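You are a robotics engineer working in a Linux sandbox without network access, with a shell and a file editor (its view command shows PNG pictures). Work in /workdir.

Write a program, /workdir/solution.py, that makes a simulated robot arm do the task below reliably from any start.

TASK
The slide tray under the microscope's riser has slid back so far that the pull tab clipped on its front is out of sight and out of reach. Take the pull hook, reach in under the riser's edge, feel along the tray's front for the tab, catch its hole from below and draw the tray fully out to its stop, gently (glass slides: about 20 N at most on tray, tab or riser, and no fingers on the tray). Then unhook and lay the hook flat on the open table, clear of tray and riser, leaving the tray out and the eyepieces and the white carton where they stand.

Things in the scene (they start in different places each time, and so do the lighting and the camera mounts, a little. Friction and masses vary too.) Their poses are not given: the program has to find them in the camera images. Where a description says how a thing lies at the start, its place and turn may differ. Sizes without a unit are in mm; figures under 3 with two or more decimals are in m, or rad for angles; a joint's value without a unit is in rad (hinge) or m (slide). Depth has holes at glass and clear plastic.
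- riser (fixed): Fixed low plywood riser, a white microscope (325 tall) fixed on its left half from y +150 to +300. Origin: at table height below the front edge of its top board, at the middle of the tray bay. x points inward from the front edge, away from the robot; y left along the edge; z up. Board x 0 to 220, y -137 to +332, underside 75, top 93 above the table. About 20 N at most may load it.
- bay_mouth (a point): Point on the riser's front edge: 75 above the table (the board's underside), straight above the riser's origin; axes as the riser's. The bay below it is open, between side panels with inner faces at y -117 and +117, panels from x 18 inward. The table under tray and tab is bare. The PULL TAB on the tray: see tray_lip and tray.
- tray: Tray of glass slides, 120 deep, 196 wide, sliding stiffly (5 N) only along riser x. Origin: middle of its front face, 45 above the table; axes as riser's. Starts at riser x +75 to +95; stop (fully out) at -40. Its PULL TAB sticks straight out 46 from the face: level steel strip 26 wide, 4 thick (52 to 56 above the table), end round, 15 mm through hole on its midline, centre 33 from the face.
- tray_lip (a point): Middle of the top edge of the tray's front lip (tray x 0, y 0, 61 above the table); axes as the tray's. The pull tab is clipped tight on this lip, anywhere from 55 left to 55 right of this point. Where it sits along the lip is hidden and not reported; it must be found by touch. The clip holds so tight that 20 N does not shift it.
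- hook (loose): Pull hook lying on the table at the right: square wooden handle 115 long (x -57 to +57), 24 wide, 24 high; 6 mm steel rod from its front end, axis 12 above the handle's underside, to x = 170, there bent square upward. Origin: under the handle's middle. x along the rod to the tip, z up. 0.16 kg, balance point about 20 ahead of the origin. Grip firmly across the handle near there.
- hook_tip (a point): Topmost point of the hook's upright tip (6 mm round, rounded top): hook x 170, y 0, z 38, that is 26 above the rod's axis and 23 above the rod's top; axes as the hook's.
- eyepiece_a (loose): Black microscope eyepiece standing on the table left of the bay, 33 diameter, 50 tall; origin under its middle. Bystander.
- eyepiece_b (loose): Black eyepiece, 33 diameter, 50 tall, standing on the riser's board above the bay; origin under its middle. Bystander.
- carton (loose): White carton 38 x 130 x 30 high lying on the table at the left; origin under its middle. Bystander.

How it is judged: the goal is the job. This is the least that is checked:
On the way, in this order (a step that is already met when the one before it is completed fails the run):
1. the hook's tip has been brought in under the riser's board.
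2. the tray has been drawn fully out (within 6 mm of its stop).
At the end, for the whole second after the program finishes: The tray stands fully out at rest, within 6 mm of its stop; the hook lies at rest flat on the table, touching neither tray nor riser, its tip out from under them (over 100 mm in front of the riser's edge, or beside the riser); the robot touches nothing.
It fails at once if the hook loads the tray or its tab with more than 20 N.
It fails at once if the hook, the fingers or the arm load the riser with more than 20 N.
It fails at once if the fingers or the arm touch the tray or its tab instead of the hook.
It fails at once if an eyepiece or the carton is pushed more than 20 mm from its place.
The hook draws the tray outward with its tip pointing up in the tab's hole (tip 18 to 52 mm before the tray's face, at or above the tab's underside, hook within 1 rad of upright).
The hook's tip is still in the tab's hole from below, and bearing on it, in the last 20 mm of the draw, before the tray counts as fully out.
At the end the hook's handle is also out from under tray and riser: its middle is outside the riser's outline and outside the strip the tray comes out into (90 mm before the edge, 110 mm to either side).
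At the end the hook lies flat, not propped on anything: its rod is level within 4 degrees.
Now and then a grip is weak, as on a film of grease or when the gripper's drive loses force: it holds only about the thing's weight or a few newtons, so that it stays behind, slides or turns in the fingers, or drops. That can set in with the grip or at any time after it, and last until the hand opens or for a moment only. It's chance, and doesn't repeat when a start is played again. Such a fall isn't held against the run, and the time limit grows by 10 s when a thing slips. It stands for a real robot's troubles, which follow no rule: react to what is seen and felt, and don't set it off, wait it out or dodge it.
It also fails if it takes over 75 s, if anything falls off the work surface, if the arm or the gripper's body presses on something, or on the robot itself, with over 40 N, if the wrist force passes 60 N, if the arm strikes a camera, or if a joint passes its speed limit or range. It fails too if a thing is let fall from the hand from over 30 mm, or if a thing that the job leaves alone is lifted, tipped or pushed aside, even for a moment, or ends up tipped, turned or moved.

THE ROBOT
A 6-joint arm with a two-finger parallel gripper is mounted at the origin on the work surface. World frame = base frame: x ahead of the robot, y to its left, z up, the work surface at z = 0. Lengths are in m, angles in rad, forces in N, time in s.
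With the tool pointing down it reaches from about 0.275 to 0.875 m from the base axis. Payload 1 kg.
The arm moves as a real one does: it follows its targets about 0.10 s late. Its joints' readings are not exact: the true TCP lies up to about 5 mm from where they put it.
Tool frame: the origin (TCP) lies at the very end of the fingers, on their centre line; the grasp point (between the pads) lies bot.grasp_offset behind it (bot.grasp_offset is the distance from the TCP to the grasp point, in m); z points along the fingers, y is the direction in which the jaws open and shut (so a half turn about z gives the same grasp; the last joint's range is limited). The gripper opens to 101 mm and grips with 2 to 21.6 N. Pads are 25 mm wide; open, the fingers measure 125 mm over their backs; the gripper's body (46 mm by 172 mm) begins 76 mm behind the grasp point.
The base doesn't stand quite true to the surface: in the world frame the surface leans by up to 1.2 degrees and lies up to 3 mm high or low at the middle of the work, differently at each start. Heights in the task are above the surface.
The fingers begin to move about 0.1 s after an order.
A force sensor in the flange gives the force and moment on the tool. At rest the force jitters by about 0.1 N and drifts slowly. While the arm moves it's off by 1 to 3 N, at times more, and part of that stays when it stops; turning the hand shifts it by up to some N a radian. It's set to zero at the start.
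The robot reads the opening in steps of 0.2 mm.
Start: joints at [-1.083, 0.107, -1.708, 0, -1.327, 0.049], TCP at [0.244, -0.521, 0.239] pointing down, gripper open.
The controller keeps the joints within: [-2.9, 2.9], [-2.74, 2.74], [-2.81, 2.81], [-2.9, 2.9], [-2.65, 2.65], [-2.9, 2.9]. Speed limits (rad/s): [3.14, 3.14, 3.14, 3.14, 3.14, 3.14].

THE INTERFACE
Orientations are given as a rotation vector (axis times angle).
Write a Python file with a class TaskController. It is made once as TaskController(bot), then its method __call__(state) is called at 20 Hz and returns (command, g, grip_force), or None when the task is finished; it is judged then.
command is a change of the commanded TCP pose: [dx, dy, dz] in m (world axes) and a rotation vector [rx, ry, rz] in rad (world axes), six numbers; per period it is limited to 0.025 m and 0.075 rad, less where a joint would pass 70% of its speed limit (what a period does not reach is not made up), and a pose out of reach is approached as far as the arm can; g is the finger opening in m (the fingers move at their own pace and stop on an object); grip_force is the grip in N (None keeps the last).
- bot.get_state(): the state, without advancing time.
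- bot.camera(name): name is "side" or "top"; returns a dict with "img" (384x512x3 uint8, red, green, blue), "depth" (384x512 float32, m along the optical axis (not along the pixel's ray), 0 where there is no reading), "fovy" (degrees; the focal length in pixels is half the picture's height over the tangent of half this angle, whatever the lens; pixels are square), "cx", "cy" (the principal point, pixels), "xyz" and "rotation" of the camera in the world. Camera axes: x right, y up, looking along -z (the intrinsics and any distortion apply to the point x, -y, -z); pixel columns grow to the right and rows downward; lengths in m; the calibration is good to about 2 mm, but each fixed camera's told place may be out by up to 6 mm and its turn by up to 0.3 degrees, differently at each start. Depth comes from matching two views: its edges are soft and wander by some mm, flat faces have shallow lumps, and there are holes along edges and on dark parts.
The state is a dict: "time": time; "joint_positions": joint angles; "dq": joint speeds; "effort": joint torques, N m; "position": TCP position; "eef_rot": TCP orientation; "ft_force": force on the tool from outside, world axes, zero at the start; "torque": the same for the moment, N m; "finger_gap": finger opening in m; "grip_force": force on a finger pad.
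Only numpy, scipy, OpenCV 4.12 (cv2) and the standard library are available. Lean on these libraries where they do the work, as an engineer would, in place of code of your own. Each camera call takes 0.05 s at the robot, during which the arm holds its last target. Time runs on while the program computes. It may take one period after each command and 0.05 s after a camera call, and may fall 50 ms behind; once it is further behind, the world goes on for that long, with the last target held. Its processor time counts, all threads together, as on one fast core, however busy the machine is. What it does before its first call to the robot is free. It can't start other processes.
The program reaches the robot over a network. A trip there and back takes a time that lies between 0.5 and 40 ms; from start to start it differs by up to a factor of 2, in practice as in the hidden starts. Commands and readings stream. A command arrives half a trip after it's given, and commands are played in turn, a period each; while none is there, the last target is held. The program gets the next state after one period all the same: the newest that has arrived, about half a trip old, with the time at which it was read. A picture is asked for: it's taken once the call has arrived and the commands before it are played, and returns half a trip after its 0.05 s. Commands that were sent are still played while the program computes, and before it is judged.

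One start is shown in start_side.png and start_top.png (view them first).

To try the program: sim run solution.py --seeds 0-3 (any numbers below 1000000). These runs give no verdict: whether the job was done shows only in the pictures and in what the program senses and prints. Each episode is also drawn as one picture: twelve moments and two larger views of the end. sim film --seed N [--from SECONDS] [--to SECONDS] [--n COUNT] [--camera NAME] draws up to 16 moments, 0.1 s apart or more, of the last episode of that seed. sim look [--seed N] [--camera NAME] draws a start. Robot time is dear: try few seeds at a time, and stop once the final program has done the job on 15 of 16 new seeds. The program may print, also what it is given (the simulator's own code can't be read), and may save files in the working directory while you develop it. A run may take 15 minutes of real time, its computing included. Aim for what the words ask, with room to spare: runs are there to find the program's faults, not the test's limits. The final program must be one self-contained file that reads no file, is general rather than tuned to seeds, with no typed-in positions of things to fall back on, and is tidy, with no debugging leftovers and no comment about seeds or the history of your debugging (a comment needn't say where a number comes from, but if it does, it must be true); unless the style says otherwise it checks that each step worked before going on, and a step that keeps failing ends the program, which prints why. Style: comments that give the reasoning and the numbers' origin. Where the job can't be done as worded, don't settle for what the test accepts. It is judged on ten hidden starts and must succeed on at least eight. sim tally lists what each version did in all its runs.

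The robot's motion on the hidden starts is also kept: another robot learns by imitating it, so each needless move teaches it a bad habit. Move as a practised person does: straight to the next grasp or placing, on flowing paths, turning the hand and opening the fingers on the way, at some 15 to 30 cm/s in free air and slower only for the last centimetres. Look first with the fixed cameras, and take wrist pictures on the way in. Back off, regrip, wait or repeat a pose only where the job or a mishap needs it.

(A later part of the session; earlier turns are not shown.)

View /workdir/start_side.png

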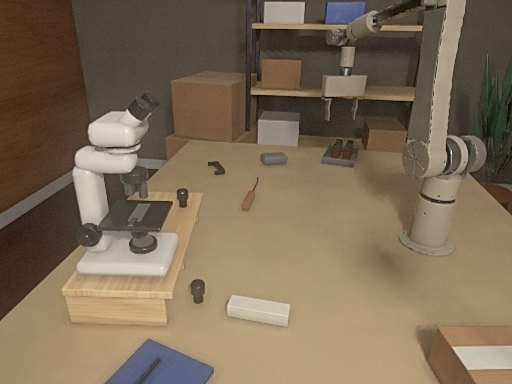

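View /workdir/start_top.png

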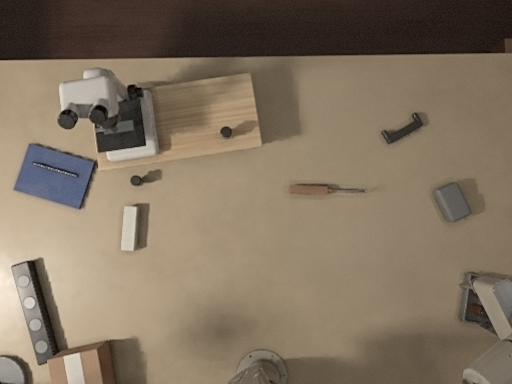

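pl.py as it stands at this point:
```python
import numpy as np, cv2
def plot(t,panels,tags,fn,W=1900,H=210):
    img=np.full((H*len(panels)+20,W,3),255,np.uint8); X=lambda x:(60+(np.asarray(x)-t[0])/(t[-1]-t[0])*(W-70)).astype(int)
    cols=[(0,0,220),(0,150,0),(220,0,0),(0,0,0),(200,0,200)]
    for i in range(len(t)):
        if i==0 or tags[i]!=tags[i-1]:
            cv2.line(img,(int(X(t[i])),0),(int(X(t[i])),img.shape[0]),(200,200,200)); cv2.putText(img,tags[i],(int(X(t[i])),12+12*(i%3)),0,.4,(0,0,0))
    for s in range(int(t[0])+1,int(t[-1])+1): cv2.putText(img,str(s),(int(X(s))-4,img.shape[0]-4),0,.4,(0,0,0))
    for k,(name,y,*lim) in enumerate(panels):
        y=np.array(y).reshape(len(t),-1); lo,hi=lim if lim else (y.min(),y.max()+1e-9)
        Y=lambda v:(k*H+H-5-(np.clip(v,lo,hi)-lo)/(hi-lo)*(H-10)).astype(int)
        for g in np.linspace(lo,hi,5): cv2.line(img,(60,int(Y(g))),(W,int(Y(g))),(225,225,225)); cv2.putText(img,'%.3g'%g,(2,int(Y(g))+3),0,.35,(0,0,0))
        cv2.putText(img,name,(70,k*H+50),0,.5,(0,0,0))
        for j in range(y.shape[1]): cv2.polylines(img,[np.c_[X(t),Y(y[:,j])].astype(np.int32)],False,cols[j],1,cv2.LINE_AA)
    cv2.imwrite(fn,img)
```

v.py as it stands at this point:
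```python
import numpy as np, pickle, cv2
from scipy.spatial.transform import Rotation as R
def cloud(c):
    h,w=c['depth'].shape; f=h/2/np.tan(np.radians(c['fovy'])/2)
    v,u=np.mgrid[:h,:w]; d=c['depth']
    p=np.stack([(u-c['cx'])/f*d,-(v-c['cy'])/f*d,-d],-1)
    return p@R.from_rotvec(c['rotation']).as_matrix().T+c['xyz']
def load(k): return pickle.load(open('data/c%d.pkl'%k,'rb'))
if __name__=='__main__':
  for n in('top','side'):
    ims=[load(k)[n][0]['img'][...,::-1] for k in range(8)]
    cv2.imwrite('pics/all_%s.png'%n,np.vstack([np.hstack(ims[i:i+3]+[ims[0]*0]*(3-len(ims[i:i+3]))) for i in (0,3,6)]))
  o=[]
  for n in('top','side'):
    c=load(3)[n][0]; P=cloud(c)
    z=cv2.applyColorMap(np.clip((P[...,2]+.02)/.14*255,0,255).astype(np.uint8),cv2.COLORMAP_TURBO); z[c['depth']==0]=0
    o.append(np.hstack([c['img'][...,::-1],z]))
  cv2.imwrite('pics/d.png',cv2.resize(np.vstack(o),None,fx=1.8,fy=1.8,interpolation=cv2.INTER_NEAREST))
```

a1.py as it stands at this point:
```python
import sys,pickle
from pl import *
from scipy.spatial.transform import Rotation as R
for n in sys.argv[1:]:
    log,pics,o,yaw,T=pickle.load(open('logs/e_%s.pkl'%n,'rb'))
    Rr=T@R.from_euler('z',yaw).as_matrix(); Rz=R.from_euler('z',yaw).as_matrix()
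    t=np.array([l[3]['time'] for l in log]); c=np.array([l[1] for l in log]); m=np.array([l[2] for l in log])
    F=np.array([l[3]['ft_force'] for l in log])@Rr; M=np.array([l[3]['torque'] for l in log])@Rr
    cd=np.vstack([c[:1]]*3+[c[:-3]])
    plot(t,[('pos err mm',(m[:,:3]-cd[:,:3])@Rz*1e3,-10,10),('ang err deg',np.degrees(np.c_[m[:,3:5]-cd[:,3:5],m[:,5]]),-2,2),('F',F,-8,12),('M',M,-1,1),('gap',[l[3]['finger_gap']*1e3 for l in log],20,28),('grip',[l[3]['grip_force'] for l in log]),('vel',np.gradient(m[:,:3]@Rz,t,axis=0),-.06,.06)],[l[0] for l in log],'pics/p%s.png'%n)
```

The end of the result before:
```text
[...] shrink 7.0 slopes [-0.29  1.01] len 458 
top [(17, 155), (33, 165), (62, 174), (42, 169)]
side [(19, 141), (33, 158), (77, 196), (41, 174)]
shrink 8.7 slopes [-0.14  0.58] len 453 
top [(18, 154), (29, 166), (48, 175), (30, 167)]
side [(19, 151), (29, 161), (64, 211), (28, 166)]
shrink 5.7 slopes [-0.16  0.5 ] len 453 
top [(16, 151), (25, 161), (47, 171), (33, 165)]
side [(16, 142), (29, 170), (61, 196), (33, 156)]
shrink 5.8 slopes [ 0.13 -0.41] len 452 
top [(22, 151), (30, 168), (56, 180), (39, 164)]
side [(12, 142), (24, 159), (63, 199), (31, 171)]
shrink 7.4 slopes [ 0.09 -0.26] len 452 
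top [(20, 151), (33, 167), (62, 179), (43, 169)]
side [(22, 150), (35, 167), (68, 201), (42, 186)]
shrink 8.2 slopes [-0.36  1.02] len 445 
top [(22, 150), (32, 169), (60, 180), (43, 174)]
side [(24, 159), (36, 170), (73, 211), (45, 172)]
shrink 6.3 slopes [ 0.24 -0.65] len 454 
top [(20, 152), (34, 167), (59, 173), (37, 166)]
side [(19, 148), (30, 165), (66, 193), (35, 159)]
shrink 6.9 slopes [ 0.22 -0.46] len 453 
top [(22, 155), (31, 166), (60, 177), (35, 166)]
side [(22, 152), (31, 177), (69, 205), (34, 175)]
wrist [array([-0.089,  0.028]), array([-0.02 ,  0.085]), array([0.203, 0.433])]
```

```bash
cd /workdir; cat > solution.py <<'E'
"""Draw the slide tray out from under the riser with the pull hook.

The top camera finds the riser and the hook. The rest is done by touch: the
fingertips find the table, the hook's tip finds the tray's face and then the
side of the tab, and those two contacts fix the hole. Every move is guarded by
the wrist sensor. After any mishap the hook is set down, looked for and gripped
afresh, which also ends a weak grip.

Units are m, rad, N and s. A hand pose is (x, y, z, yaw) in the "level" frame:
the world frame leaned to match the table. The fingers always point straight
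at the table, and yaw is the direction of the held hook.
"""
import cv2
import numpy as np
from scipy import ndimage
from scipy.spatial import cKDTree
from scipy.spatial.transform import Rotation

# Robot, from its description.
PERIOD = 0.05
START_POSE = (0.244, -0.521, 0.239, -1.083 - 0.049)  # yaw is joint 1 minus joint 6
WRIST_RANGE = 2.8          # joint 6 ends at 2.9
SHOULDER_OFFSET = 0.029    # TCP beside joint 1's plane, worked out from the start pose
MIN_RADIUS = 0.295         # the reach begins at 0.275
FULL_GRIP = 21.6
LAG_PERIODS = 4            # 0.1 s of servo lag, plus the network and one period
POINT_DOWN = np.diag([1.0, -1.0, -1.0])

# Riser, tray and hook, from the task's sizes.
BOARD_TOP, BOARD_DEPTH, BOARD_RIGHT = 0.093, 0.220, -0.137
FACE_START, FACE_STOP = (0.075, 0.095), -0.040
TAB_LENGTH, TAB_HALF_WIDTH, TAB_RANGE = 0.046, 0.013, 0.055
HOLE_FROM_FACE, HOLE_PLAY = 0.033, 0.0045   # a 6 mm tip in a 15 mm hole
TIP_X, TIP_RADIUS = 0.170, 0.003
HANDLE_HALF, HANDLE_WIDTH = 0.057, 0.024
GRIP_X = 0.020             # the balance point, so that the hook hangs level
REACH = TIP_X - GRIP_X

# Lifts of the hook above the table. Its tip stands 38 mm high, the tab lies at
# 52 to 56 and the board's underside at 75.
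FEEL_LIFT = 0.026          # tip at 64: past the tab's top, 11 below the board
DUCK_LIFT = 0.006          # tip at 44: 8 below the tab
# The tip goes in between the tab's farthest place (-71 with the tip's radius)
# and the tray's corner (-98).
ENTRY_Y = -0.083
SIGHT_ERROR = 0.018        # camera place and turn, plus the arm's own 5 mm
OPENING = 0.064            # the handle's width and 20 mm on each side

# Speeds. The arm gives about 1 N/mm sideways and 4 N/mm downward (measured) and
# runs on for some 0.15 s, so the creep speeds keep the touches to a few N.
FREE_SPEED, CARRY_SPEED, BAY_SPEED, DRAW_SPEED, DUCK_SPEED = 0.28, 0.22, 0.08, 0.06, 0.05
SWEEP_SPEED, CREEP_SPEED = 0.035, 0.02
ACCELERATION = 0.5
TURN_RADIUS = 0.22         # counts a turn as path length: 1.3 rad/s at FREE_SPEED

# Loads. The tip has a lever of about 0.16 m on the wrist sensor, and the moment
# (noise about 0.01 N m, measured) shows a touch far better than the force does.
TOUCH_MOMENT = 0.12        # 0.75 N at the tip
BUMP_MOMENT = 0.45         # 3 N at the tip
TABLE_FORCE, BUMP_FORCE = 2.5, 8.0
MIN_PULL, STOP_PULL = 3.3, 9.0   # either side of the tray's 5 N; the limit is 20
MAX_TRIES = 5


class Mishap(Exception):
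    """A step did not work; the message says why."""


def heading(yaw):
    return np.stack([np.cos(yaw), np.sin(yaw)], axis=-1)


def wrap(angle):
    return (angle + np.pi) % (2 * np.pi) - np.pi


def along_and_across(xy, origin, yaw):
    return (xy - origin) @ heading(yaw), (xy - origin) @ heading(yaw + np.pi / 2)


# ---------------------------------------------------------------- seeing

class View:
    """One picture. Heights count from the table as this same picture shows it,
    which cancels most of the error in the camera's told place."""

    def __init__(self, shot, level=np.eye(3)):
        depth = shot["depth"]
        rows, cols = depth.shape
        self.focal = rows / 2 / np.tan(np.radians(shot["fovy"]) / 2)
        self.centre = np.array([shot["cx"], shot["cy"]])
        self.axes = level.T @ Rotation.from_rotvec(shot["rotation"]).as_matrix()
        self.eye = level.T @ shot["xyz"]
        u = (np.arange(cols) - shot["cx"]) / self.focal
        v = (shot["cy"] - np.arange(rows)) / self.focal
        self.rays = u[None, :, None] * self.axes[:, 0] + (v[:, None, None] * self.axes[:, 1] - self.axes[:, 2])
        self.points = self.eye + self.rays * depth[..., None]
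        self.valid = depth > 0
        self.plane = self._fit_table()
        self.height = (self.points @ np.r_[-self.plane[:2], 1] - self.plane[2]) * self.valid
        img = shot["img"].astype(np.float32)
        self.grey = (img[..., 0] + img[..., 1] + img[..., 2]) / 3 + 1
        # Redness as a ratio holds under shadows; the handle has about twice the table's.
        red = (img[..., 0] - img[..., 1]) / (3 * self.grey)
        self.red = red - np.median(red[self.valid & (abs(self.height) < 0.003)][::5])

    def _fit_table(self):
        """The plane z = a x + b y + c through the bare table ahead of the robot."""
        p = self.points[::4, ::4][self.valid[::4, ::4]]
        p = p[(p[:, 0] > 0.15) & (p[:, 0] < 0.8) & (abs(p[:, 1]) < 0.5) & (abs(p[:, 2]) < 0.04)]
        terms = np.c_[p[:, :2], np.ones(len(p))]
        plane = np.array([0, 0, np.median(p[:, 2])])
        for band in (0.02, 0.01, 0.005, 0.004):
            near = abs(terms @ plane - p[:, 2]) < band
            plane = np.linalg.lstsq(terms[near], p[near, 2], rcond=None)[0]
        return plane

    def at_height(self, mask, height):
        """Where the masked pixels' rays meet a known height: sharper than their depth."""
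        rays, normal = self.rays[mask], np.r_[-self.plane[:2], 1]
        distance = (self.plane[2] + height - normal @ self.eye) / (rays @ normal)
        return self.eye[:2] + rays[:, :2] * distance[:, None]

    def sample(self, field, origin, yaw, x, y, height):
        """The image `field` at points given in a frame lying on the table."""
        x, y, height = np.broadcast_arrays(x, y, height)
        xy = origin + x[..., None] * heading(yaw) + y[..., None] * heading(yaw + np.pi / 2)
        z = height + xy @ self.plane[:2] + self.plane[2]
        p = (np.concatenate([xy, z[..., None]], axis=-1) - self.eye) @ self.axes
        uv = self.centre + self.focal * p[..., :2] * [1, -1] / -p[..., 2:]
        return ndimage.map_coordinates(field, [uv[..., 1], uv[..., 0]], order=1, mode="nearest")


def blobs(mask, min_pixels):
    """The connected parts of a mask, largest first."""
    _, labels, stats, _ = cv2.connectedComponentsWithStats(mask.astype(np.uint8))
    areas = stats[1:, cv2.CC_STAT_AREA]
    return [labels == k + 1 for k in np.argsort(-areas) if areas[k] >= min_pixels]


def edge_line(along, across, start, end, outermost):
    """An edge of a point set over start < along < end: its slope and its median offset."""
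    bins = np.floor((along - start) / 0.008).astype(int)
    used = np.unique(bins[(along > start) & (along < end)])
    edge = np.array([outermost(across[bins == b]) for b in used])
    line = cv2.fitLine(np.c_[used * 0.008, edge].astype(np.float32) * 1000, cv2.DIST_HUBER, 0, 0.01, 0.001).ravel()
    return line[1] / line[0], np.median(edge)


def find_riser(top):
    """The riser's origin and yaw, from the outline of its board."""
    flat = top.valid & (abs(top.height - BOARD_TOP) < 0.011) & (top.points[..., 0] > MIN_RADIUS)
    found = blobs(ndimage.binary_opening(flat), 3000)   # the bare part covers some 7000 pixels
    if not found:
        raise Mishap("the riser's board is not to be seen")
    xy = top.at_height(found[0], BOARD_TOP)
    # Of the four ways the rectangle could face, inward is the one away from the robot.
    yaw = wrap(4 * np.radians(cv2.minAreaRect(xy.astype(np.float32))[2])) / 4
    for _ in range(3):
        x, y = along_and_across(xy, 0, yaw)
        end = np.percentile(y, 0.5)
        # The microscope hides the back edge from 0.29 m past the board's right end.
        front_slope, front = edge_line(y, x, end + 0.015, end + 0.26, np.min)
        back_slope, back = edge_line(y, x, end + 0.015, end + 0.26, np.max)
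        _, right = edge_line(x, y, front + 0.015, back - 0.015, np.min)
        turn = (front_slope + back_slope) / 2
        # Soft depth edges eat into every side alike; the known depth tells by how much.
        loss = (BOARD_DEPTH - (back - front)) / 2
        origin = (front - loss) * heading(yaw) + (right - loss - BOARD_RIGHT) * heading(yaw + np.pi / 2)
        yaw -= turn
    if abs(loss) > 0.02:
        raise Mishap("what looks like the riser's board has the wrong size")
    return origin, yaw


def find_hook(top, last_yaw=None):
    """The origin and yaw of the hook lying on the table, from its reddish handle."""
    candidates = []
    for blob in blobs((top.red > 0.03) & (abs(top.height - 0.018) < 0.028), 100):
        xy = top.at_height(blob, 0.014)
        spread, axes = np.linalg.eigh(np.cov(xy.T))
        width, length = np.sqrt(12 * spread)
        # Blur and the ferrule make the handle measure about 120 x 30 x 22 mm.
        size = np.array([length, width, np.percentile(top.height[blob], 75)])
        misfit = np.sum(abs(size - [0.120, 0.030, 0.022]) / [0.025, 0.015, 0.015])
        if misfit < 1.5:
            candidates.append((misfit, xy.mean(axis=0), np.arctan2(axes[1, 1], axes[0, 1])))
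    if not candidates:
        raise Mishap("the hook is not to be seen")
    _, middle, yaw = min(candidates, key=lambda c: c[0])

    def rod_score(way):
        """A thin line on the bare table, running on from the handle's end."""
        x, y = np.arange(0.075, 0.16, 0.003), np.arange(-0.009, 0.0091, 0.0015)[:, None]
        grey = top.sample(top.grey, middle, way, x, y, 0.012)
        bare = top.sample(top.height, middle, way, x, y, 0.012).max(axis=0) < 0.02
        return np.mean(bare * np.minimum(np.diff(grey, 2, axis=0).std(axis=0) / grey.mean(axis=0), 0.05))

    if last_yaw is None:
        yaw = max((yaw, yaw + np.pi), key=rod_score)
    else:   # the rod may be under the riser, and a slip does not turn it end for end
        yaw = last_yaw + wrap(2 * (yaw - last_yaw)) / 2
    # The brass ferrule is reddish too and draws the middle forward.
    return middle - 0.003 * heading(yaw), wrap(yaw)


def find_obstacles(top, hook_origin, hook_yaw):
    """What stands on the table, the hook aside. Above 0.15 m it is mostly the arm."""
    height = cv2.medianBlur(top.height.astype(np.float32), 3)
    xy = top.points[top.valid & (height > 0.012) & (height < 0.15)][::3, :2]
    x, y = along_and_across(xy, hook_origin, hook_yaw)
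    return cKDTree(xy[(abs(y) > 0.025) | (x < -HANDLE_HALF - 0.012) | (x > TIP_X + 0.012)])


def see_seat(side, pose, lift):
    """How the hook sits in a hand at `pose`: (slide forward, rise, nose-up pitch).

    Between flat pads it can only move in their plane, which the side camera faces
    once the hook points at the riser. None if the handle is not there."""
    x, z = np.meshgrid(np.arange(-0.13, 0.055, 0.0015), np.arange(-0.05, 0.05, 0.0015))
    red = side.sample(side.red, pose[:2], pose[3], x, 0.0, z + lift + HANDLE_WIDTH / 2)
    # The opening removes thin red fringes; a finger cuts the handle in two.
    mask = ndimage.binary_opening(red > max(0.02, 0.55 * np.percentile(red, 95)), np.ones((7, 5)))
    mask = np.any(blobs(mask, 80)[:2], axis=0)
    if mask.sum() < 600:   # the whole handle covers some 1800 cells
        return None
    pitch = np.polyfit(x[mask], z[mask], 1)
    slide = np.percentile(x[mask], 1) + HANDLE_HALF + GRIP_X
    return np.array([slide, pitch[1], np.arctan(pitch[0])])


def see_face(top, origin, yaw):
    """Riser x of the tray's front, or 0 while it is still under the board."""
    x, y = np.arange(-0.07, 0, 0.001), np.arange(-0.085, 0.086, 0.005)[:, None]
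    # The lip stands 61 mm high; its soft edge lies where half of that is read.
    raised = top.sample(np.where(top.valid, top.height, 0.061), origin, yaw, x, y, 0.055) > 0.03
    return np.median(np.where(raised, x, 0).min(axis=1))


# ---------------------------------------------------------------- paths

class Path:
    """Straight lines through hand poses, with the corners rounded off."""

    SCALE = np.array([1, 1, 1, TURN_RADIUS])

    def __init__(self, poses, rounding):
        poses = np.array(poses) * self.SCALE
        t = np.linspace(0, 1, 12)[:, None]
        points = [poses[:1]]
        for before, corner, after in zip(poses, poses[1:], poses[2:]):
            a, b = (corner + (p - corner) * min(0.5, rounding / (np.linalg.norm(p - corner) + 1e-9))
                    for p in (before, after))
            points.append((1 - t) ** 2 * a + 2 * t * (1 - t) * corner + t ** 2 * b)
        self.points = np.vstack(points + [poses[-1:]])
        self.distance = np.r_[0, np.cumsum(np.linalg.norm(np.diff(self.points, axis=0), axis=1))]
        self.length = self.distance[-1]

    def at(self, s):
        return np.stack([np.interp(s, self.distance, c) for c in self.points.T], axis=-1) / self.SCALE


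def pace(length, speed, creep=0.0, creep_speed=CREEP_SPEED):
    """The distance covered after each period, going slowly over the last `creep`."""
    s, v, steps = 0.0, 0.0, []
    while s < length:
        ahead = max(0.0, length - creep - s - v * PERIOD)
        slow = creep_speed if creep else 0.01
        v = min(speed, v + ACCELERATION * PERIOD, np.sqrt(slow ** 2 + 2 * ACCELERATION * ahead))
        s = min(length, s + v * PERIOD)
        steps.append(v * PERIOD)
    # Averaging over 0.25 s, about one swing of the arm, keeps it from ringing.
    return np.minimum(length, np.cumsum(np.convolve(steps or [0.0], np.full(5, 0.2))))


def plan_carry(start, goal, obstacles):
    """The via pose that swings the hook to `goal` the shortest way, clear of everything."""
    outline = np.linspace(-HANDLE_HALF - GRIP_X, REACH, 10)[:, None]
    middle = (start + goal) / 2

    def cost(via):
        path = Path([start, via, goal], np.inf)
        poses = path.at(np.linspace(0, path.length, 25))
        xy = poses[:, None, :2] + outline * heading(poses[:, 3])[:, None]
        room = obstacles.query(xy, distance_upper_bound=0.05)[0].min(axis=1)
        too_near = np.maximum(0, 0.035 - room) + np.maximum(0, MIN_RADIUS - np.hypot(*poses[:, :2].T))
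        return path.length + 30 * too_near.mean()

    return min((middle + [dx, dy, 0, early * (goal[3] - start[3])]
                for dx in (0, -0.04, -0.08, -0.14) for dy in (0, 0.06, -0.06) for early in (0, -0.4, 0.4)), key=cost)


# ---------------------------------------------------------------- the job

class TaskController:
    """The steps are generators that set `pose` and `opening`, and yield once a period."""

    def __init__(self, bot):
        self.bot = bot
        self.state = None
        self.sent = np.array(START_POSE[:3]), self.hand_axes(START_POSE[3])
        self.level = np.eye(3)
        self.pose = np.array(START_POSE)
        self.opening = OPENING
        self.holding = False
        self.zero = np.zeros(6)     # what the wrist sensor reads untouched
        self.load = np.zeros(6)     # force and moment in the axes of the hand's yaw
        self.pulling = False
        self.unloading = 0          # periods until the last touch has let go
        self.table_z = self.grip_z = None
        self.origin = self.yaw = self.obstacles = self.seat = None
        self.face_range = [FACE_START[0] - SIGHT_ERROR, FACE_START[1] + SIGHT_ERROR]
        self.entry_y = ENTRY_Y
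        self.tray_out = False
        self.steps = self.job()

    def __call__(self, state):
        self.state = state
        self.read_load()
        try:
            next(self.steps)
        except StopIteration:
            return None
        except Mishap as why:
            print(f"Stopped: {why}.")
            return None
        position, axes = self.level @ self.pose[:3], self.level @ self.hand_axes(self.pose[3])
        turn = Rotation.from_matrix(axes @ self.sent[1].T).as_rotvec()
        command = np.r_[position - self.sent[0], turn]
        self.sent = position, axes
        return command, self.opening, FULL_GRIP

    # ------------------------------------------------------------ sensing

    @staticmethod
    def hand_axes(yaw):
        return Rotation.from_euler("z", yaw).as_matrix() @ POINT_DOWN

    def read_load(self):
        """The sensor's zero wanders as the arm moves. It is followed at a rate (3 N/s,
        0.1 N m/s) far below that at which a touch builds up, and held during the pull."""
        change = np.r_[self.state["ft_force"], self.state["torque"]] - self.zero
        if not self.pulling:
            most = np.repeat([1.5, 0.05], 3)
            self.zero += 0.1 * np.clip(change, -most, most)
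        axes = self.level @ Rotation.from_euler("z", self.pose[3]).as_matrix()
        self.load = (change.reshape(2, 3) @ axes).ravel()
        self.unloading = max(0, self.unloading - 1)

    def position(self):
        return self.level.T @ self.state["position"]

    def tip(self):
        """The measured (riser x, riser y, lift) of the hook's tip, the arm's give included."""
        rod = self.level.T @ Rotation.from_rotvec(self.state["eef_rot"]).as_matrix()[:, 0]
        p = self.position() + REACH * rod
        return np.array([*along_and_across(p[:2], self.origin, self.yaw), p[2] - self.grip_z])

    def tip_pose(self, x, y, lift):
        """The hand pose that puts the tip at riser (x, y), with the hook pointing inward."""
        xy = self.origin + (x - REACH) * heading(self.yaw) + y * heading(self.yaw + np.pi / 2)
        return np.array([*xy, self.grip_z + lift, self.yaw])

    def look(self, camera):
        return View(self.bot.camera(camera), self.level)

    def check_grip(self):
        if self.holding and abs(self.state["finger_gap"] - HANDLE_WIDTH) > 0.003:
            raise Mishap("the hook is no longer square between the fingers")

    # ------------------------------------------------------------ moving

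    def wait(self, periods):
        for _ in range(periods):
            yield

    def stop_pressing(self):
        """Call the target back to where the hand is; left ahead, it presses ever harder."""
        self.pose = np.r_[self.position(), self.pose[3]]
        self.unloading = 10

    def travel(self, poses, speed, rounding=0.0, creep=0.0, creep_speed=CREEP_SPEED, until=None):
        """Move through `poses`. True if `until` reported a touch in the last `creep` of
        the way; any other load is a mishap."""
        path = Path([self.pose, *poses], rounding)
        distances = pace(path.length, speed, creep, creep_speed)
        if until:   # the hand is still on its way when the target arrives
            distances = np.r_[distances, [path.length] * (LAG_PERIODS - 2)]
        for s in distances:
            self.pose = path.at(s)
            yield
            self.check_grip()
            if self.unloading:
                continue
            if until and s >= path.length - creep and until():
                self.stop_pressing()
                return True
            if np.linalg.norm(self.load[:3]) > BUMP_FORCE or np.linalg.norm(self.load[3:]) > BUMP_MOMENT:
                self.stop_pressing()
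                raise Mishap("something was in the way")
        return False

    def on_table(self):
        return self.load[2] > TABLE_FORCE

    # ------------------------------------------------------------ steps

    def job(self):
        hook = self.survey()
        for _ in range(MAX_TRIES):
            try:
                yield from self.pick(*hook)
                if self.tray_out:
                    x, y, _ = self.tip()
                    yield from self.lay_down([(x, y, DUCK_LIFT)], self.clear_x() - SIGHT_ERROR)
                else:
                    yield from self.line_up()
                    face = yield from self.feel_face()
                    tab = yield from self.feel_tab(face)
                    yield from self.catch_hole(face, tab)
                    x, y = yield from self.draw(face, tab)
                    # The stop ties the hand to the riser more exactly than the camera did.
                    error = x - (FACE_STOP - HOLE_FROM_FACE)
                    yield from self.lay_down([(x, y, FEEL_LIFT), (x, y, DUCK_LIFT)], self.clear_x() + error)
                if (yield from self.leave()):
                    break
            except Mishap as why:
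                print(f"At {self.state['time']:.1f} s: {why}; setting the hook down to start afresh.")
                yield from self.set_down()
            hook = yield from self.look_again()
            if self.tray_out and self.lies_clear(*hook):
                break
        else:
            raise Mishap(f"the job was not done after {MAX_TRIES} tries")
        print("The tray is out and the hook lies on the table.")

    def survey(self):
        shot = self.bot.camera("top")
        plane = (View(shot).plane + View(self.bot.camera("side")).plane) / 2
        self.level = Rotation.from_rotvec([plane[1], -plane[0], 0]).as_matrix()
        self.pose[:3] = self.level.T @ self.pose[:3]
        top = View(shot, self.level)
        self.origin, self.yaw = find_riser(top)
        hook = find_hook(top)
        self.obstacles = find_obstacles(top, *hook)
        # At the middle of the work the table is within 3 mm of z = 0: closer than the cameras tell.
        middle = (self.origin + hook[0]) / 2
        self.table_z = (self.level.T @ [*middle, np.clip(plane @ [*middle, 1], -0.002, 0.002)])[2]
        return hook

    def pick(self, origin, yaw):
        """Come down astride the handle until the fingertips feel the table, and grip.
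        That puts the whole pads on the handle, whatever the camera's error in height."""
        xy = origin + GRIP_X * heading(yaw)
        shoulder = np.arctan2(xy[1], xy[0]) + np.arcsin(SHOULDER_OFFSET / np.hypot(*xy))
        # Where joint 6 falls short (by 0.35 at most), the closing fingers turn the hook the rest.
        yaw = shoulder + np.clip(wrap(yaw - shoulder), -WRIST_RANGE, WRIST_RANGE)
        self.opening = OPENING
        above, below = ([*xy, self.table_z + z, yaw] for z in (0.11, -0.012))
        if not (yield from self.travel([above, below], FREE_SPEED, 0.07, creep=0.023,
                                       until=lambda: self.on_table() or self.state["grip_force"] > 1)):
            raise Mishap("the fingers did not find the table")
        self.table_z = self.pose[2]
        self.pose[2] += 0.002
        self.opening = 0.0
        for _ in range(25):
            yield
            if self.state["finger_gap"] < HANDLE_WIDTH + 0.001 and self.state["grip_force"] > 1:
                break
        yield from self.wait(2)
        self.grip_z, self.seat, self.holding = self.pose[2], None, True
        self.check_grip()

    def line_up(self):
        """Carry the hook low to the mouth of the bay, and see that it still sits level."""
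        mouth = min(0.0, self.face_range[0] - TAB_LENGTH) - 0.03
        goal = self.tip_pose(mouth, self.entry_y, FEEL_LIFT)
        x, y, _ = self.tip()
        if x > mouth and abs(y) < -BOARD_RIGHT:   # set down in the bay: back out beneath the tab
            yield from self.travel([self.pose + [0, 0, DUCK_LIFT, 0], self.tip_pose(mouth, y, DUCK_LIFT), goal],
                                   BAY_SPEED, 0.01)
        else:
            lifted = self.pose + [0, 0, FEEL_LIFT, 0]
            yield from self.travel([lifted, plan_carry(lifted, goal, self.obstacles), goal], CARRY_SPEED, np.inf)
        yield from self.wait(2)
        self.seat = see_seat(self.look("side"), self.pose, FEEL_LIFT)
        # 0.07 of pitch, or 12 mm of sinking, use up the tip's room between tab and board.
        if self.seat is None or abs(self.seat[1]) > 0.012 or abs(self.seat[2]) > 0.07:
            raise Mishap("the hook has shifted in the fingers")

    def feel_face(self):
        """Reach in beside every place the tab can be. Returns the riser x of the tray's face."""
        near, far = self.face_range
        goal = self.tip_pose(far, self.entry_y, FEEL_LIFT)
        try:
            if not (yield from self.travel([goal], BAY_SPEED, creep=far - near + TIP_RADIUS, creep_speed=0.025,
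                                           until=lambda: self.load[4] > TOUCH_MOMENT)):
                raise Mishap("the tip did not find the tray's face")
        except Mishap:
            # It may have met the tab or missed the tray's corner: try to either side in turn.
            self.entry_y = ENTRY_Y + (0.01 if self.entry_y <= ENTRY_Y else -0.01)
            raise
        return self.tip()[0] + TIP_RADIUS

    def feel_tab(self, face):
        """Sweep left along the tray's front. Returns the riser y of the tab's midline."""
        x = face - 0.027   # clear of the clip, and short of the tab's round end
        start, end = self.entry_y, TAB_RANGE + SIGHT_ERROR - TAB_HALF_WIDTH
        self.entry_y = ENTRY_Y
        poses = [self.tip_pose(x, start, FEEL_LIFT), self.tip_pose(x, end, FEEL_LIFT)]
        if not (yield from self.travel(poses, DUCK_SPEED, 0.006, creep=end - start + 0.005, creep_speed=SWEEP_SPEED,
                                       until=lambda: self.load[5] < -TOUCH_MOMENT)):
            raise Mishap("the tip did not find the tab")
        return self.tip()[1] + TIP_RADIUS + TAB_HALF_WIDTH

    def catch_hole(self, face, tab):
        """Duck under the tab and rise into its hole."""
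        x, beside = face - HOLE_FROM_FACE, tab - TAB_HALF_WIDTH - TIP_RADIUS - 0.004
        way = [(x + 0.004, beside, FEEL_LIFT - 0.003), (x + 0.002, beside, DUCK_LIFT),
               (x, tab, DUCK_LIFT), (x, tab, FEEL_LIFT)]
        # The rounded tip rubs as it finds its way in; steel above it stops it with more.
        if (yield from self.travel([self.tip_pose(*p) for p in way], DUCK_SPEED, 0.005, creep=0.016,
                                   creep_speed=0.025, until=lambda: self.load[4] > 2 * TOUCH_MOMENT)):
            raise Mishap("the tip met the tab's underside instead of its hole")

    def draw(self, face, tab):
        """Pull until the stop is felt. Returns where the middle of the hole then is."""
        start, stop = face - HOLE_FROM_FACE, FACE_STOP - HOLE_FROM_FACE - HOLE_PLAY
        end = stop - SIGHT_ERROR - 0.015   # the target runs ahead by the arm's give and lag
        y, lift, pulls = tab, FEEL_LIFT, []
        self.pulling = True
        try:
            for s in pace(start - end, DRAW_SPEED, creep=stop + SIGHT_ERROR - end):
                self.pose = self.tip_pose(start - s, y, lift)
                yield
                self.check_grip()
                tip = self.tip()
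                pulls.append(self.load[0])
                if np.mean(pulls[-2:]) > STOP_PULL:
                    break
                if s > 0.03 and np.mean(pulls[-5:]) < MIN_PULL:
                    raise Mishap("the hook is not drawing the tray")
                # Give way to side loads so that the tip stays on the tab's midline, and
                # hold its height, which the arm's give would raise.
                y += 0.0005 * self.load[5]
                lift += 0.15 * (FEEL_LIFT - tip[2])
            else:
                raise Mishap("the tray's stop was not felt")
        finally:
            self.pulling = False
            self.stop_pressing()
            # The tray has come at most as far as the hand has.
            drawn = self.tip()[0] + HOLE_PLAY + HOLE_FROM_FACE
            self.face_range = [min(drawn, face) - SIGHT_ERROR, face + SIGHT_ERROR]
        if tip[0] > stop + SIGHT_ERROR + 0.005:
            raise Mishap("the tray jammed short of its stop")
        self.tray_out = True
        return tip[0] + HOLE_PLAY, tip[1]

    @staticmethod
    def clear_x():
        """Where the tip is laid: 40 mm clear of the tab's end, and so 126 before the riser."""
        return FACE_STOP - TAB_LENGTH - 0.04

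    def lay_down(self, way, x):
        """Drop out of the hole, back out beneath the tab, lower the hook and let go."""
        y = way[-1][1]
        back = [self.tip_pose(*p) for p in way] + [self.tip_pose(x, y, DUCK_LIFT)]
        # Straight back may be too near the robot's base; then the hook goes to one side.
        spots = [self.tip_pose(x, y + dy, DUCK_LIFT) for dy in sorted(np.arange(-0.2, 0.1, 0.005), key=abs)]
        spot = next(p for p in spots if np.hypot(*p[:2]) > MIN_RADIUS)
        down = spot - [0, 0, DUCK_LIFT + 0.008, 0]
        if not (yield from self.travel(back[:-1] + [spot, down], DUCK_SPEED * 1.4, 0.005, creep=0.014,
                                       creep_speed=0.015, until=self.on_table)):
            raise Mishap("the hook did not come to rest on the table")
        yield from self.release()

    def release(self):
        self.holding, self.opening = False, OPENING
        for _ in range(20):
            yield
            if self.state["finger_gap"] > HANDLE_WIDTH + 0.015:
                break

    def leave(self):
        """Lift the hand away. True if the cameras show the tray out and the hook where it was laid."""
        laid = self.pose
        yield from self.travel([laid + [0, 0, 0.08, 0]], FREE_SPEED)
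        yield from self.wait(2)
        self.check_tray(self.look("top"))
        seat = see_seat(self.look("side"), laid, 0.0)
        return (self.tray_out and self.seat is not None and seat is not None
                and seat[0] - self.seat[0] < 0.012 and abs(seat[2]) < 0.07)

    def check_tray(self, top):
        """The stop is known by touch; the camera (good to some mm) only guards against a false one."""
        face = see_face(top, self.origin, self.yaw)
        if self.tray_out and face > FACE_STOP + 0.01:
            print("The tray is not fully out after all.")
            self.tray_out = False
            self.face_range = [face - SIGHT_ERROR, FACE_START[1] + SIGHT_ERROR]

    def lies_clear(self, origin, yaw):
        """Whether the whole hook lies over 100 mm before the riser's edge, with some to spare."""
        ends = origin + np.array([[-HANDLE_HALF], [TIP_X]]) * heading(yaw)
        return along_and_across(ends, self.origin, self.yaw)[0].max() < -0.11

    def set_down(self):
        """Lower the hook where it is, which also takes the tip out of the hole, and let go."""
        still_held = self.holding and self.state["finger_gap"] > HANDLE_WIDTH - 0.003
        self.holding = False
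        yield from self.wait(self.unloading)
        if still_held:
            down = [*self.pose[:2], self.grip_z, self.pose[3]]
            try:
                yield from self.travel([down], 0.03, creep=1.0, creep_speed=0.03, until=self.on_table)
            except Mishap:
                pass   # a tilted hook lands on one end first, and settles as the fingers open
        yield from self.release()

    def look_again(self):
        """Clear the top camera's view and find the hook. The arm reaches in on the left of
        the hand, so the hand rises and swings left, round the base."""
        azimuth = np.arctan2(self.pose[1], self.pose[0])
        last_yaw, z = self.pose[3], self.table_z + 0.15
        aside = [*(0.36 * heading(azimuth + 0.55)), z, self.pose[3] + 0.55]
        self.unloading = 10
        yield from self.travel([[*self.pose[:2], z, self.pose[3]], aside], FREE_SPEED, 0.07)
        yield from self.wait(2)
        top = self.look("top")
        self.check_tray(top)
        return find_hook(top, last_yaw)
E
cat > dev.py <<'E'
import pickle,os,sys
exec(open('/workdir/solution.py').read())
Base=TaskController
class Rec:
    def __init__(s,bot,c): s.b=bot; s.c=c
    def camera(s,n):
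        r=s.b.camera(n); s.c.pics.append((n,r,s.c.pose.copy(),s.c.state)); return r
_ss=see_seat;_sf=see_face
def see_seat(*a):
    r=_ss(*a); print('seat',None if r is None else (r*[1e3,1e3,57.3]).round(1)); return r
def see_face(*a):
    r=_sf(*a); print('see_face',round(r*1e3,1)); return r
class TaskController(Base):
    def __init__(s,bot):
        s.log=[];s.pics=[]; Base.__init__(s,Rec(bot,s)); s.last=None
    def tag(s):
        g=s.steps.gi_yieldfrom
        return g.__name__ if g is not None else ''
    def inject(s,r): return r
    def __call__(s,st):
        r=Base.__call__(s,st)
        t=s.tag() if r is not None else 'end'
        tip=s.tip() if s.grip_z is not None else np.zeros(3)
        if t!=s.last: print('%.1f %s %s'%(st['time'],t,(tip*1e3).round(1)),end=' | '); s.last=t
        s.log.append((t,s.pose.copy(),s.position(),tip,s.load.copy(),st))
        if r is None:
            n='%d_%d'%(s.origin[0]*1e3,s.origin[1]*1e3)
            pickle.dump((s.log,s.pics,s.origin,s.yaw,s.level),open('/workdir/logs/r_%s.pkl'%n,'wb'))
            p=[l[4][0] for l in s.log if l[0]=='draw']
            print('\nlog',n,'yaw %.1f'%np.degrees(s.yaw),'pull %.1f'%np.median(p or [0]))
            return None
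        return s.inject(r)
E
cat > a3.py <<'E'
import sys,pickle
from pl import *
from scipy.spatial.transform import Rotation as R
for n in sys.argv[1:]:
    log,pics,o,yaw,T=pickle.load(open('logs/r_%s.pkl'%n,'rb'))
    Rz=R.from_euler('z',yaw).as_matrix()
    t=np.array([l[5]['time'] for l in log]); c,m,tip,L=[np.array([l[k] for l in log]) for k in (1,2,3,4)]
    cd=np.vstack([c[:1]]*4+[c[:-4]])
    plot(t,[('pos err mm',(m-cd[:,:3])@Rz*1e3,-10,10),('tip',tip*1e3,-130,110),('lift',tip[:,2]*1e3,-4,36),('F',L[:,:3],-8,12),('M',L[:,3:],-.6,.6),('gap,grip',[(l[5]['finger_gap']*1e3,l[5]['grip_force']) for l in log],0,28),('vel',np.gradient(m@Rz,t,axis=0),-.25,.25)],[l[0] for l in log],'pics/p%s.png'%n)
E
python3 - <<'E'
from solution import *
from v import load
import time
for k in range(8):
    d=load(k)
    for j in range(3):
        t=time.time(); v=View(d['top'][j]); r=find_riser(v); h=find_hook(v); ob=find_obstacles(v,*h)
        s=np.r_[h[0]+.02*heading(h[1]),0,h[1]]; g=np.r_[r[0]-.18*heading(r[1])-.083*heading(r[1]+np.pi/2),0,r[1]]
        t1=time.time(); via=plan_carry(s,g,ob)
        print(k,r[0].round(4),np.degrees(r[1]).round(2),h[0].round(4),np.degrees(h[1]).round(1),round(t1-t,3),round(time.time()-t1,3),(via-(s+g)/2).round(2),see_face(v,*r))
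import pickle
for n in ('5775','6690'):
    log,pics,o,yaw,T=pickle.load(open('logs/e_%s.pkl'%n,'rb'))
    for p in pics[1:]:
        print(see_seat(View(p[2],T),np.r_[T.T@p[0]['position'],yaw],.026)*[1e3,1e3,57.3],see_face(View(p[1],T),o,yaw))
E
```

```text
0 [0.6318 0.1178] 9.63 [ 0.505  -0.4387] 106.9 0.046 0.008 [0. 0. 0. 0.] 0.0
0 [0.6304 0.1178] 9.6 [ 0.5049 -0.4386] 106.8 0.039 0.008 [0. 0. 0. 0.] 0.0
0 [0.631  0.1201] 9.45 [ 0.5049 -0.4384] 106.8 0.036 0.009 [0. 0. 0. 0.] 0.0
1 [0.6165 0.0049] 1.89 [ 0.4947 -0.4043] 69.4 0.039 0.009 [-0.04  0.    0.    0.  ] 0.0
1 [0.6161 0.004 ] 2.17 [ 0.4948 -0.4042] 69.2 0.034 0.009 [-0.04  0.    0.    0.  ] 0.0
1 [0.6168 0.0047] 1.64 [ 0.4951 -0.404 ] 69.6 0.033 0.009 [-0.04  0.    0.    0.  ] 0.0
2 [ 0.5983 -0.0781] -9.38 [ 0.3584 -0.3208] 70.4 0.034 0.01 [0. 0. 0. 0.] 0.0
2 [ 0.5975 -0.0788] -8.75 [ 0.3582 -0.3211] 69.9 0.038 0.01 [0. 0. 0. 0.] 0.0
2 [ 0.5976 -0.0793] -9.17 [ 0.3584 -0.3205] 70.0 0.035 0.009 [0. 0. 0. 0.] 0.0
3 [0.5774 0.1327] -11.01 [ 0.3804 -0.2694] 2.8 0.035 0.009 [-0.04  0.06  0.   -0.1 ] -0.0009999999999999454
3 [0.5789 0.1327] -10.7 [ 0.3804 -0.2695] 3.1 0.036 0.009 [-0.04  0.06  0.    0.  ] 0.0
3 [0.5783 0.1319] -11.14 [ 0.3802 -0.2693] 2.8 0.035 0.009 [-0.04  0.06  0.   -0.1 ] -0.0019999999999999463
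4 [0.6165 0.0436] -9.76 [ 0.4284 -0.1735] -131.2 0.035 0.008 [0.   0.06 0.   0.85] 0.0
4 [0.6182 0.0448] -10.2 [ 0.4286 -0.1736] -131.7 0.033 0.009 [0. 0. 0. 0.] 0.0
4 [0.6174 0.0456] -10.53 [ 0.4285 -0.1734] -131.5 0.035 0.009 [0. 0. 0. 0.] 0.0
5 [0.621  0.0064] -2.85 [ 0.3596 -0.3424] -4.6 0.034 0.008 [0. 0. 0. 0.] 0.0
5 [0.6215 0.0062] -2.35 [ 0.3595 -0.3426] -4.5 0.035 0.008 [0. 0. 0. 0.] 0.0
5 [0.6221 0.0081] -2.47 [ 0.3595 -0.3425] -4.7 0.033 0.009 [0. 0. 0. 0.] 0.0
6 [0.6066 0.0485] -4.79 [ 0.3234 -0.2943] -31.6 0.032 0.009 [0. 0. 0. 0.] 0.0
6 [0.6077 0.0492] -5.5 [ 0.3232 -0.2941] -31.4 0.032 0.009 [0. 0. 0. 0.] 0.0
6 [0.6067 0.0507] -5.92 [ 0.3235 -0.2945] -31.3 0.032 0.009 [0. 0. 0. 0.] 0.0
7 [0.668  0.1007] -5.69 [ 0.4902 -0.1973] 1.4 0.04 0.011 [-0.04  0.06  0.   -0.05] 0.0
7 [0.669  0.1015] -5.85 [ 0.4903 -0.1971] 1.7 0.036 0.011 [-0.04  0.06  0.   -0.05] 0.0
7 [0.6691 0.1003] -5.43 [ 0.4903 -0.1972] 1.7 0.037 0.011 [-0.04  0.06  0.   -0.05] 0.0
[-2.         -4.34823517 -0.57546964] -0.0019999999999999463
[-2.         -6.04414333 -1.29755568] -0.07
[-2.         -3.07023833 -0.63091663] -0.07
[-2.         -0.11691612 -0.76553894] -0.04099999999999998
[ 5.5        -4.6939781   1.21280109] 0.0
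[ 5.5        -7.11629456 -0.74709743] -0.07
[ 5.5        -4.04408069  0.02611489] -0.07
[6.76       5.78258362 0.99419266] -0.04199999999999998
```

```bash
cd /workdir; python3 - <<'E'
s=open('solution.py').read()
s=s.replace('''        raise Mishap("what looks like the riser's board has the wrong size")
    return origin, yaw
''','''        raise Mishap("what looks like the riser's board has the wrong size")

    def sharpness(trial):
        """Averaged along the true edges, the colour picture keeps its steps across them."""
        x, y = np.arange(-0.012, 0.0121, 0.001)[:, None], np.arange(-0.125, 0.3, 0.003)
        strips = (top.sample(top.grey, origin, trial, x, y, BOARD_TOP),
                  top.sample(top.grey, origin, trial, x + BOARD_DEPTH, y[y < 0.11], BOARD_TOP))
        return sum(np.sum(np.diff(np.log(strip).sum(axis=1)) ** 2) for strip in strips)

    # Depth leaves half a degree of doubt, a millimetre or two along the tray's front.
    return origin, max(yaw + np.radians(np.arange(-1.2, 1.21, 0.1)), key=sharpness)
''')
open('solution.py','w').write(s)
from solution import *
from v import load
for k in range(8):
    d=load(k); print([np.degrees(find_riser(View(d['top'][j]))[1]).round(2) for j in range(3)])
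E
sim run dev.py --seeds 1-4
```

```text
[np.float64(10.33), np.float64(10.3), np.float64(10.35)]
[np.float64(1.29), np.float64(1.17), np.float64(1.44)]
[np.float64(-9.48), np.float64(-9.45), np.float64(-9.47)]
[np.float64(-10.91), np.float64(-11.0), np.float64(-10.94)]
[np.float64(-9.86), np.float64(-9.9), np.float64(-9.83)]
[np.float64(-2.45), np.float64(-2.45), np.float64(-2.47)]
[np.float64(-4.89), np.float64(-4.9), np.float64(-4.92)]
[np.float64(-6.09), np.float64(-6.05), np.float64(-6.03)]
seed 1: ran (32.1 s, 0.05 s of it while the program computed)
  peaks (forces smoothed over 0.04 s; joint_speed as a share of its limit): {'wrist_N': 11.13, 'joint_speed': 0.32}
  printed:
    0.0 pick [0. 0. 0.] | 5.2 line_up [-241.5 -355.6   -1.8] | At 5.7 s: the hook is no longer square between the fingers; setting the hook down to start afresh.
    5.7 set_down [-229.1 -346.2   22.7] | 6.2 look_again [-218.9 -325.6   23.7] | see_face 0.0
    8.9 pick [-373.2   21.1  147.9] | 12.8 line_up [-229.8 -353.3   -1.8] | seat [-2.   2.5 -0.9]
    16.2 feel_face [-28.8 -82.8  27.4] | 19.3 feel_tab [ 91.4 -82.6  24.6] | 21.5 catch_hole [ 67.8 -32.3  25.5] | 23.4 draw [ 62.1 -15.7  25.9] | 27.1 lay_down [-72.2 -15.9  29.6] | 29.4 leave [-117.7  -13.8   -2.1] | see_face -41.0
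    seat [-2.   0.9  2.2]
    The tray is out and the hook lies on the table.
    30.6 end [-119.3  -15.1   76.3] | 
    log 630_117 yaw 10.3 pull 5.5
seed 2: ran (23.53 s)
  peaks (forces smoothed over 0.04 s; joint_speed as a share of its limit): {'wrist_N': 10.22, 'joint_speed': 0.36}
  printed:
    0.0 pick [0. 0. 0.] | 4.6 line_up [-166.9 -111.6   -1.7] | seat [14.5 -0.1  1.3]
    7.2 feel_face [-29.  -82.7  26.8] | 9.2 feel_tab [ 67.1 -82.5  25. ] | 12.6 catch_hole [43.   8.9 25.6] | 14.5 draw [37.5 25.6 25.7] | 18.7 lay_down [-90.9  24.7  28.9] | 20.9 leave [-138.2   25.7   -1.7] | see_face -41.0
    seat [14.5 -3.9 -0.1]
    The tray is out and the hook lies on the table.
    22.1 end [-139.4   25.5   77.4] | 
    log 598_-76 yaw -9.5 pull 5.4
seed 3: ran (24.02 s)
  peaks (forces smoothed over 0.04 s; joint_speed as a share of its limit): {'wrist_N': 10.18, 'joint_speed': 0.32}
  printed:
    0.0 pick [0. 0. 0.] | 5.0 line_up [ -69.4 -247.    -2. ] | seat [8.5 1.  0.8]
    7.8 feel_face [-28.8 -82.9  27.3] | 10.5 feel_tab [ 84.4 -82.5  24.8] | 13.2 catch_hole [ 60.7 -16.1  25.5] | 15.1 draw [54.8  0.4 25.7] | 19.3 lay_down [-84.3  -0.7  29.2] | 21.4 leave [-130.9   -0.3    0.2] | see_face -43.0
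    seat [10.   0.3  0.3]
    The tray is out and the hook lies on the table.
    22.6 end [-132.6    0.4   78.6] | 
    log 618_5 yaw 1.3 pull 6.0
seed 4: ran (22.9 s, 0.05 s of it while the program computed)
  peaks (forces smoothed over 0.04 s; joint_speed as a share of its limit): {'wrist_N': 11.02, 'joint_speed': 0.37}
  printed:
    0.0 pick [0. 0. 0.] | 4.1 line_up [-235.9 -390.    -1.7] | seat [ 1.  -1.2 -0.7]
    7.3 feel_face [-29.4 -82.5  26.2] | 10.2 feel_tab [ 86.8 -82.6  24.9] | 12.6 catch_hole [ 62.9 -25.9  25.4] | 14.5 draw [57.3 -9.3 25.9] | 18.0 lay_down [-70.9  -8.7  29.4] | 20.2 leave [-117.7   -6.9   -1.6] | see_face -40.0
    seat [ 4.  -2.8  0. ]
    The tray is out and the hook lies on the table.
    21.4 end [-119.3   -7.9   76.7] | 
    log 615_43 yaw -9.9 pull 5.6
seed 1 drawn, picture: /workdir/pics/film_15_1.png
seed 2 drawn, picture: /workdir/pics/film_15_2.png
seed 3 drawn, picture: /workdir/pics/film_15_3.png
seed 4 drawn, picture: /workdir/pics/film_15_4.png
4 run
```

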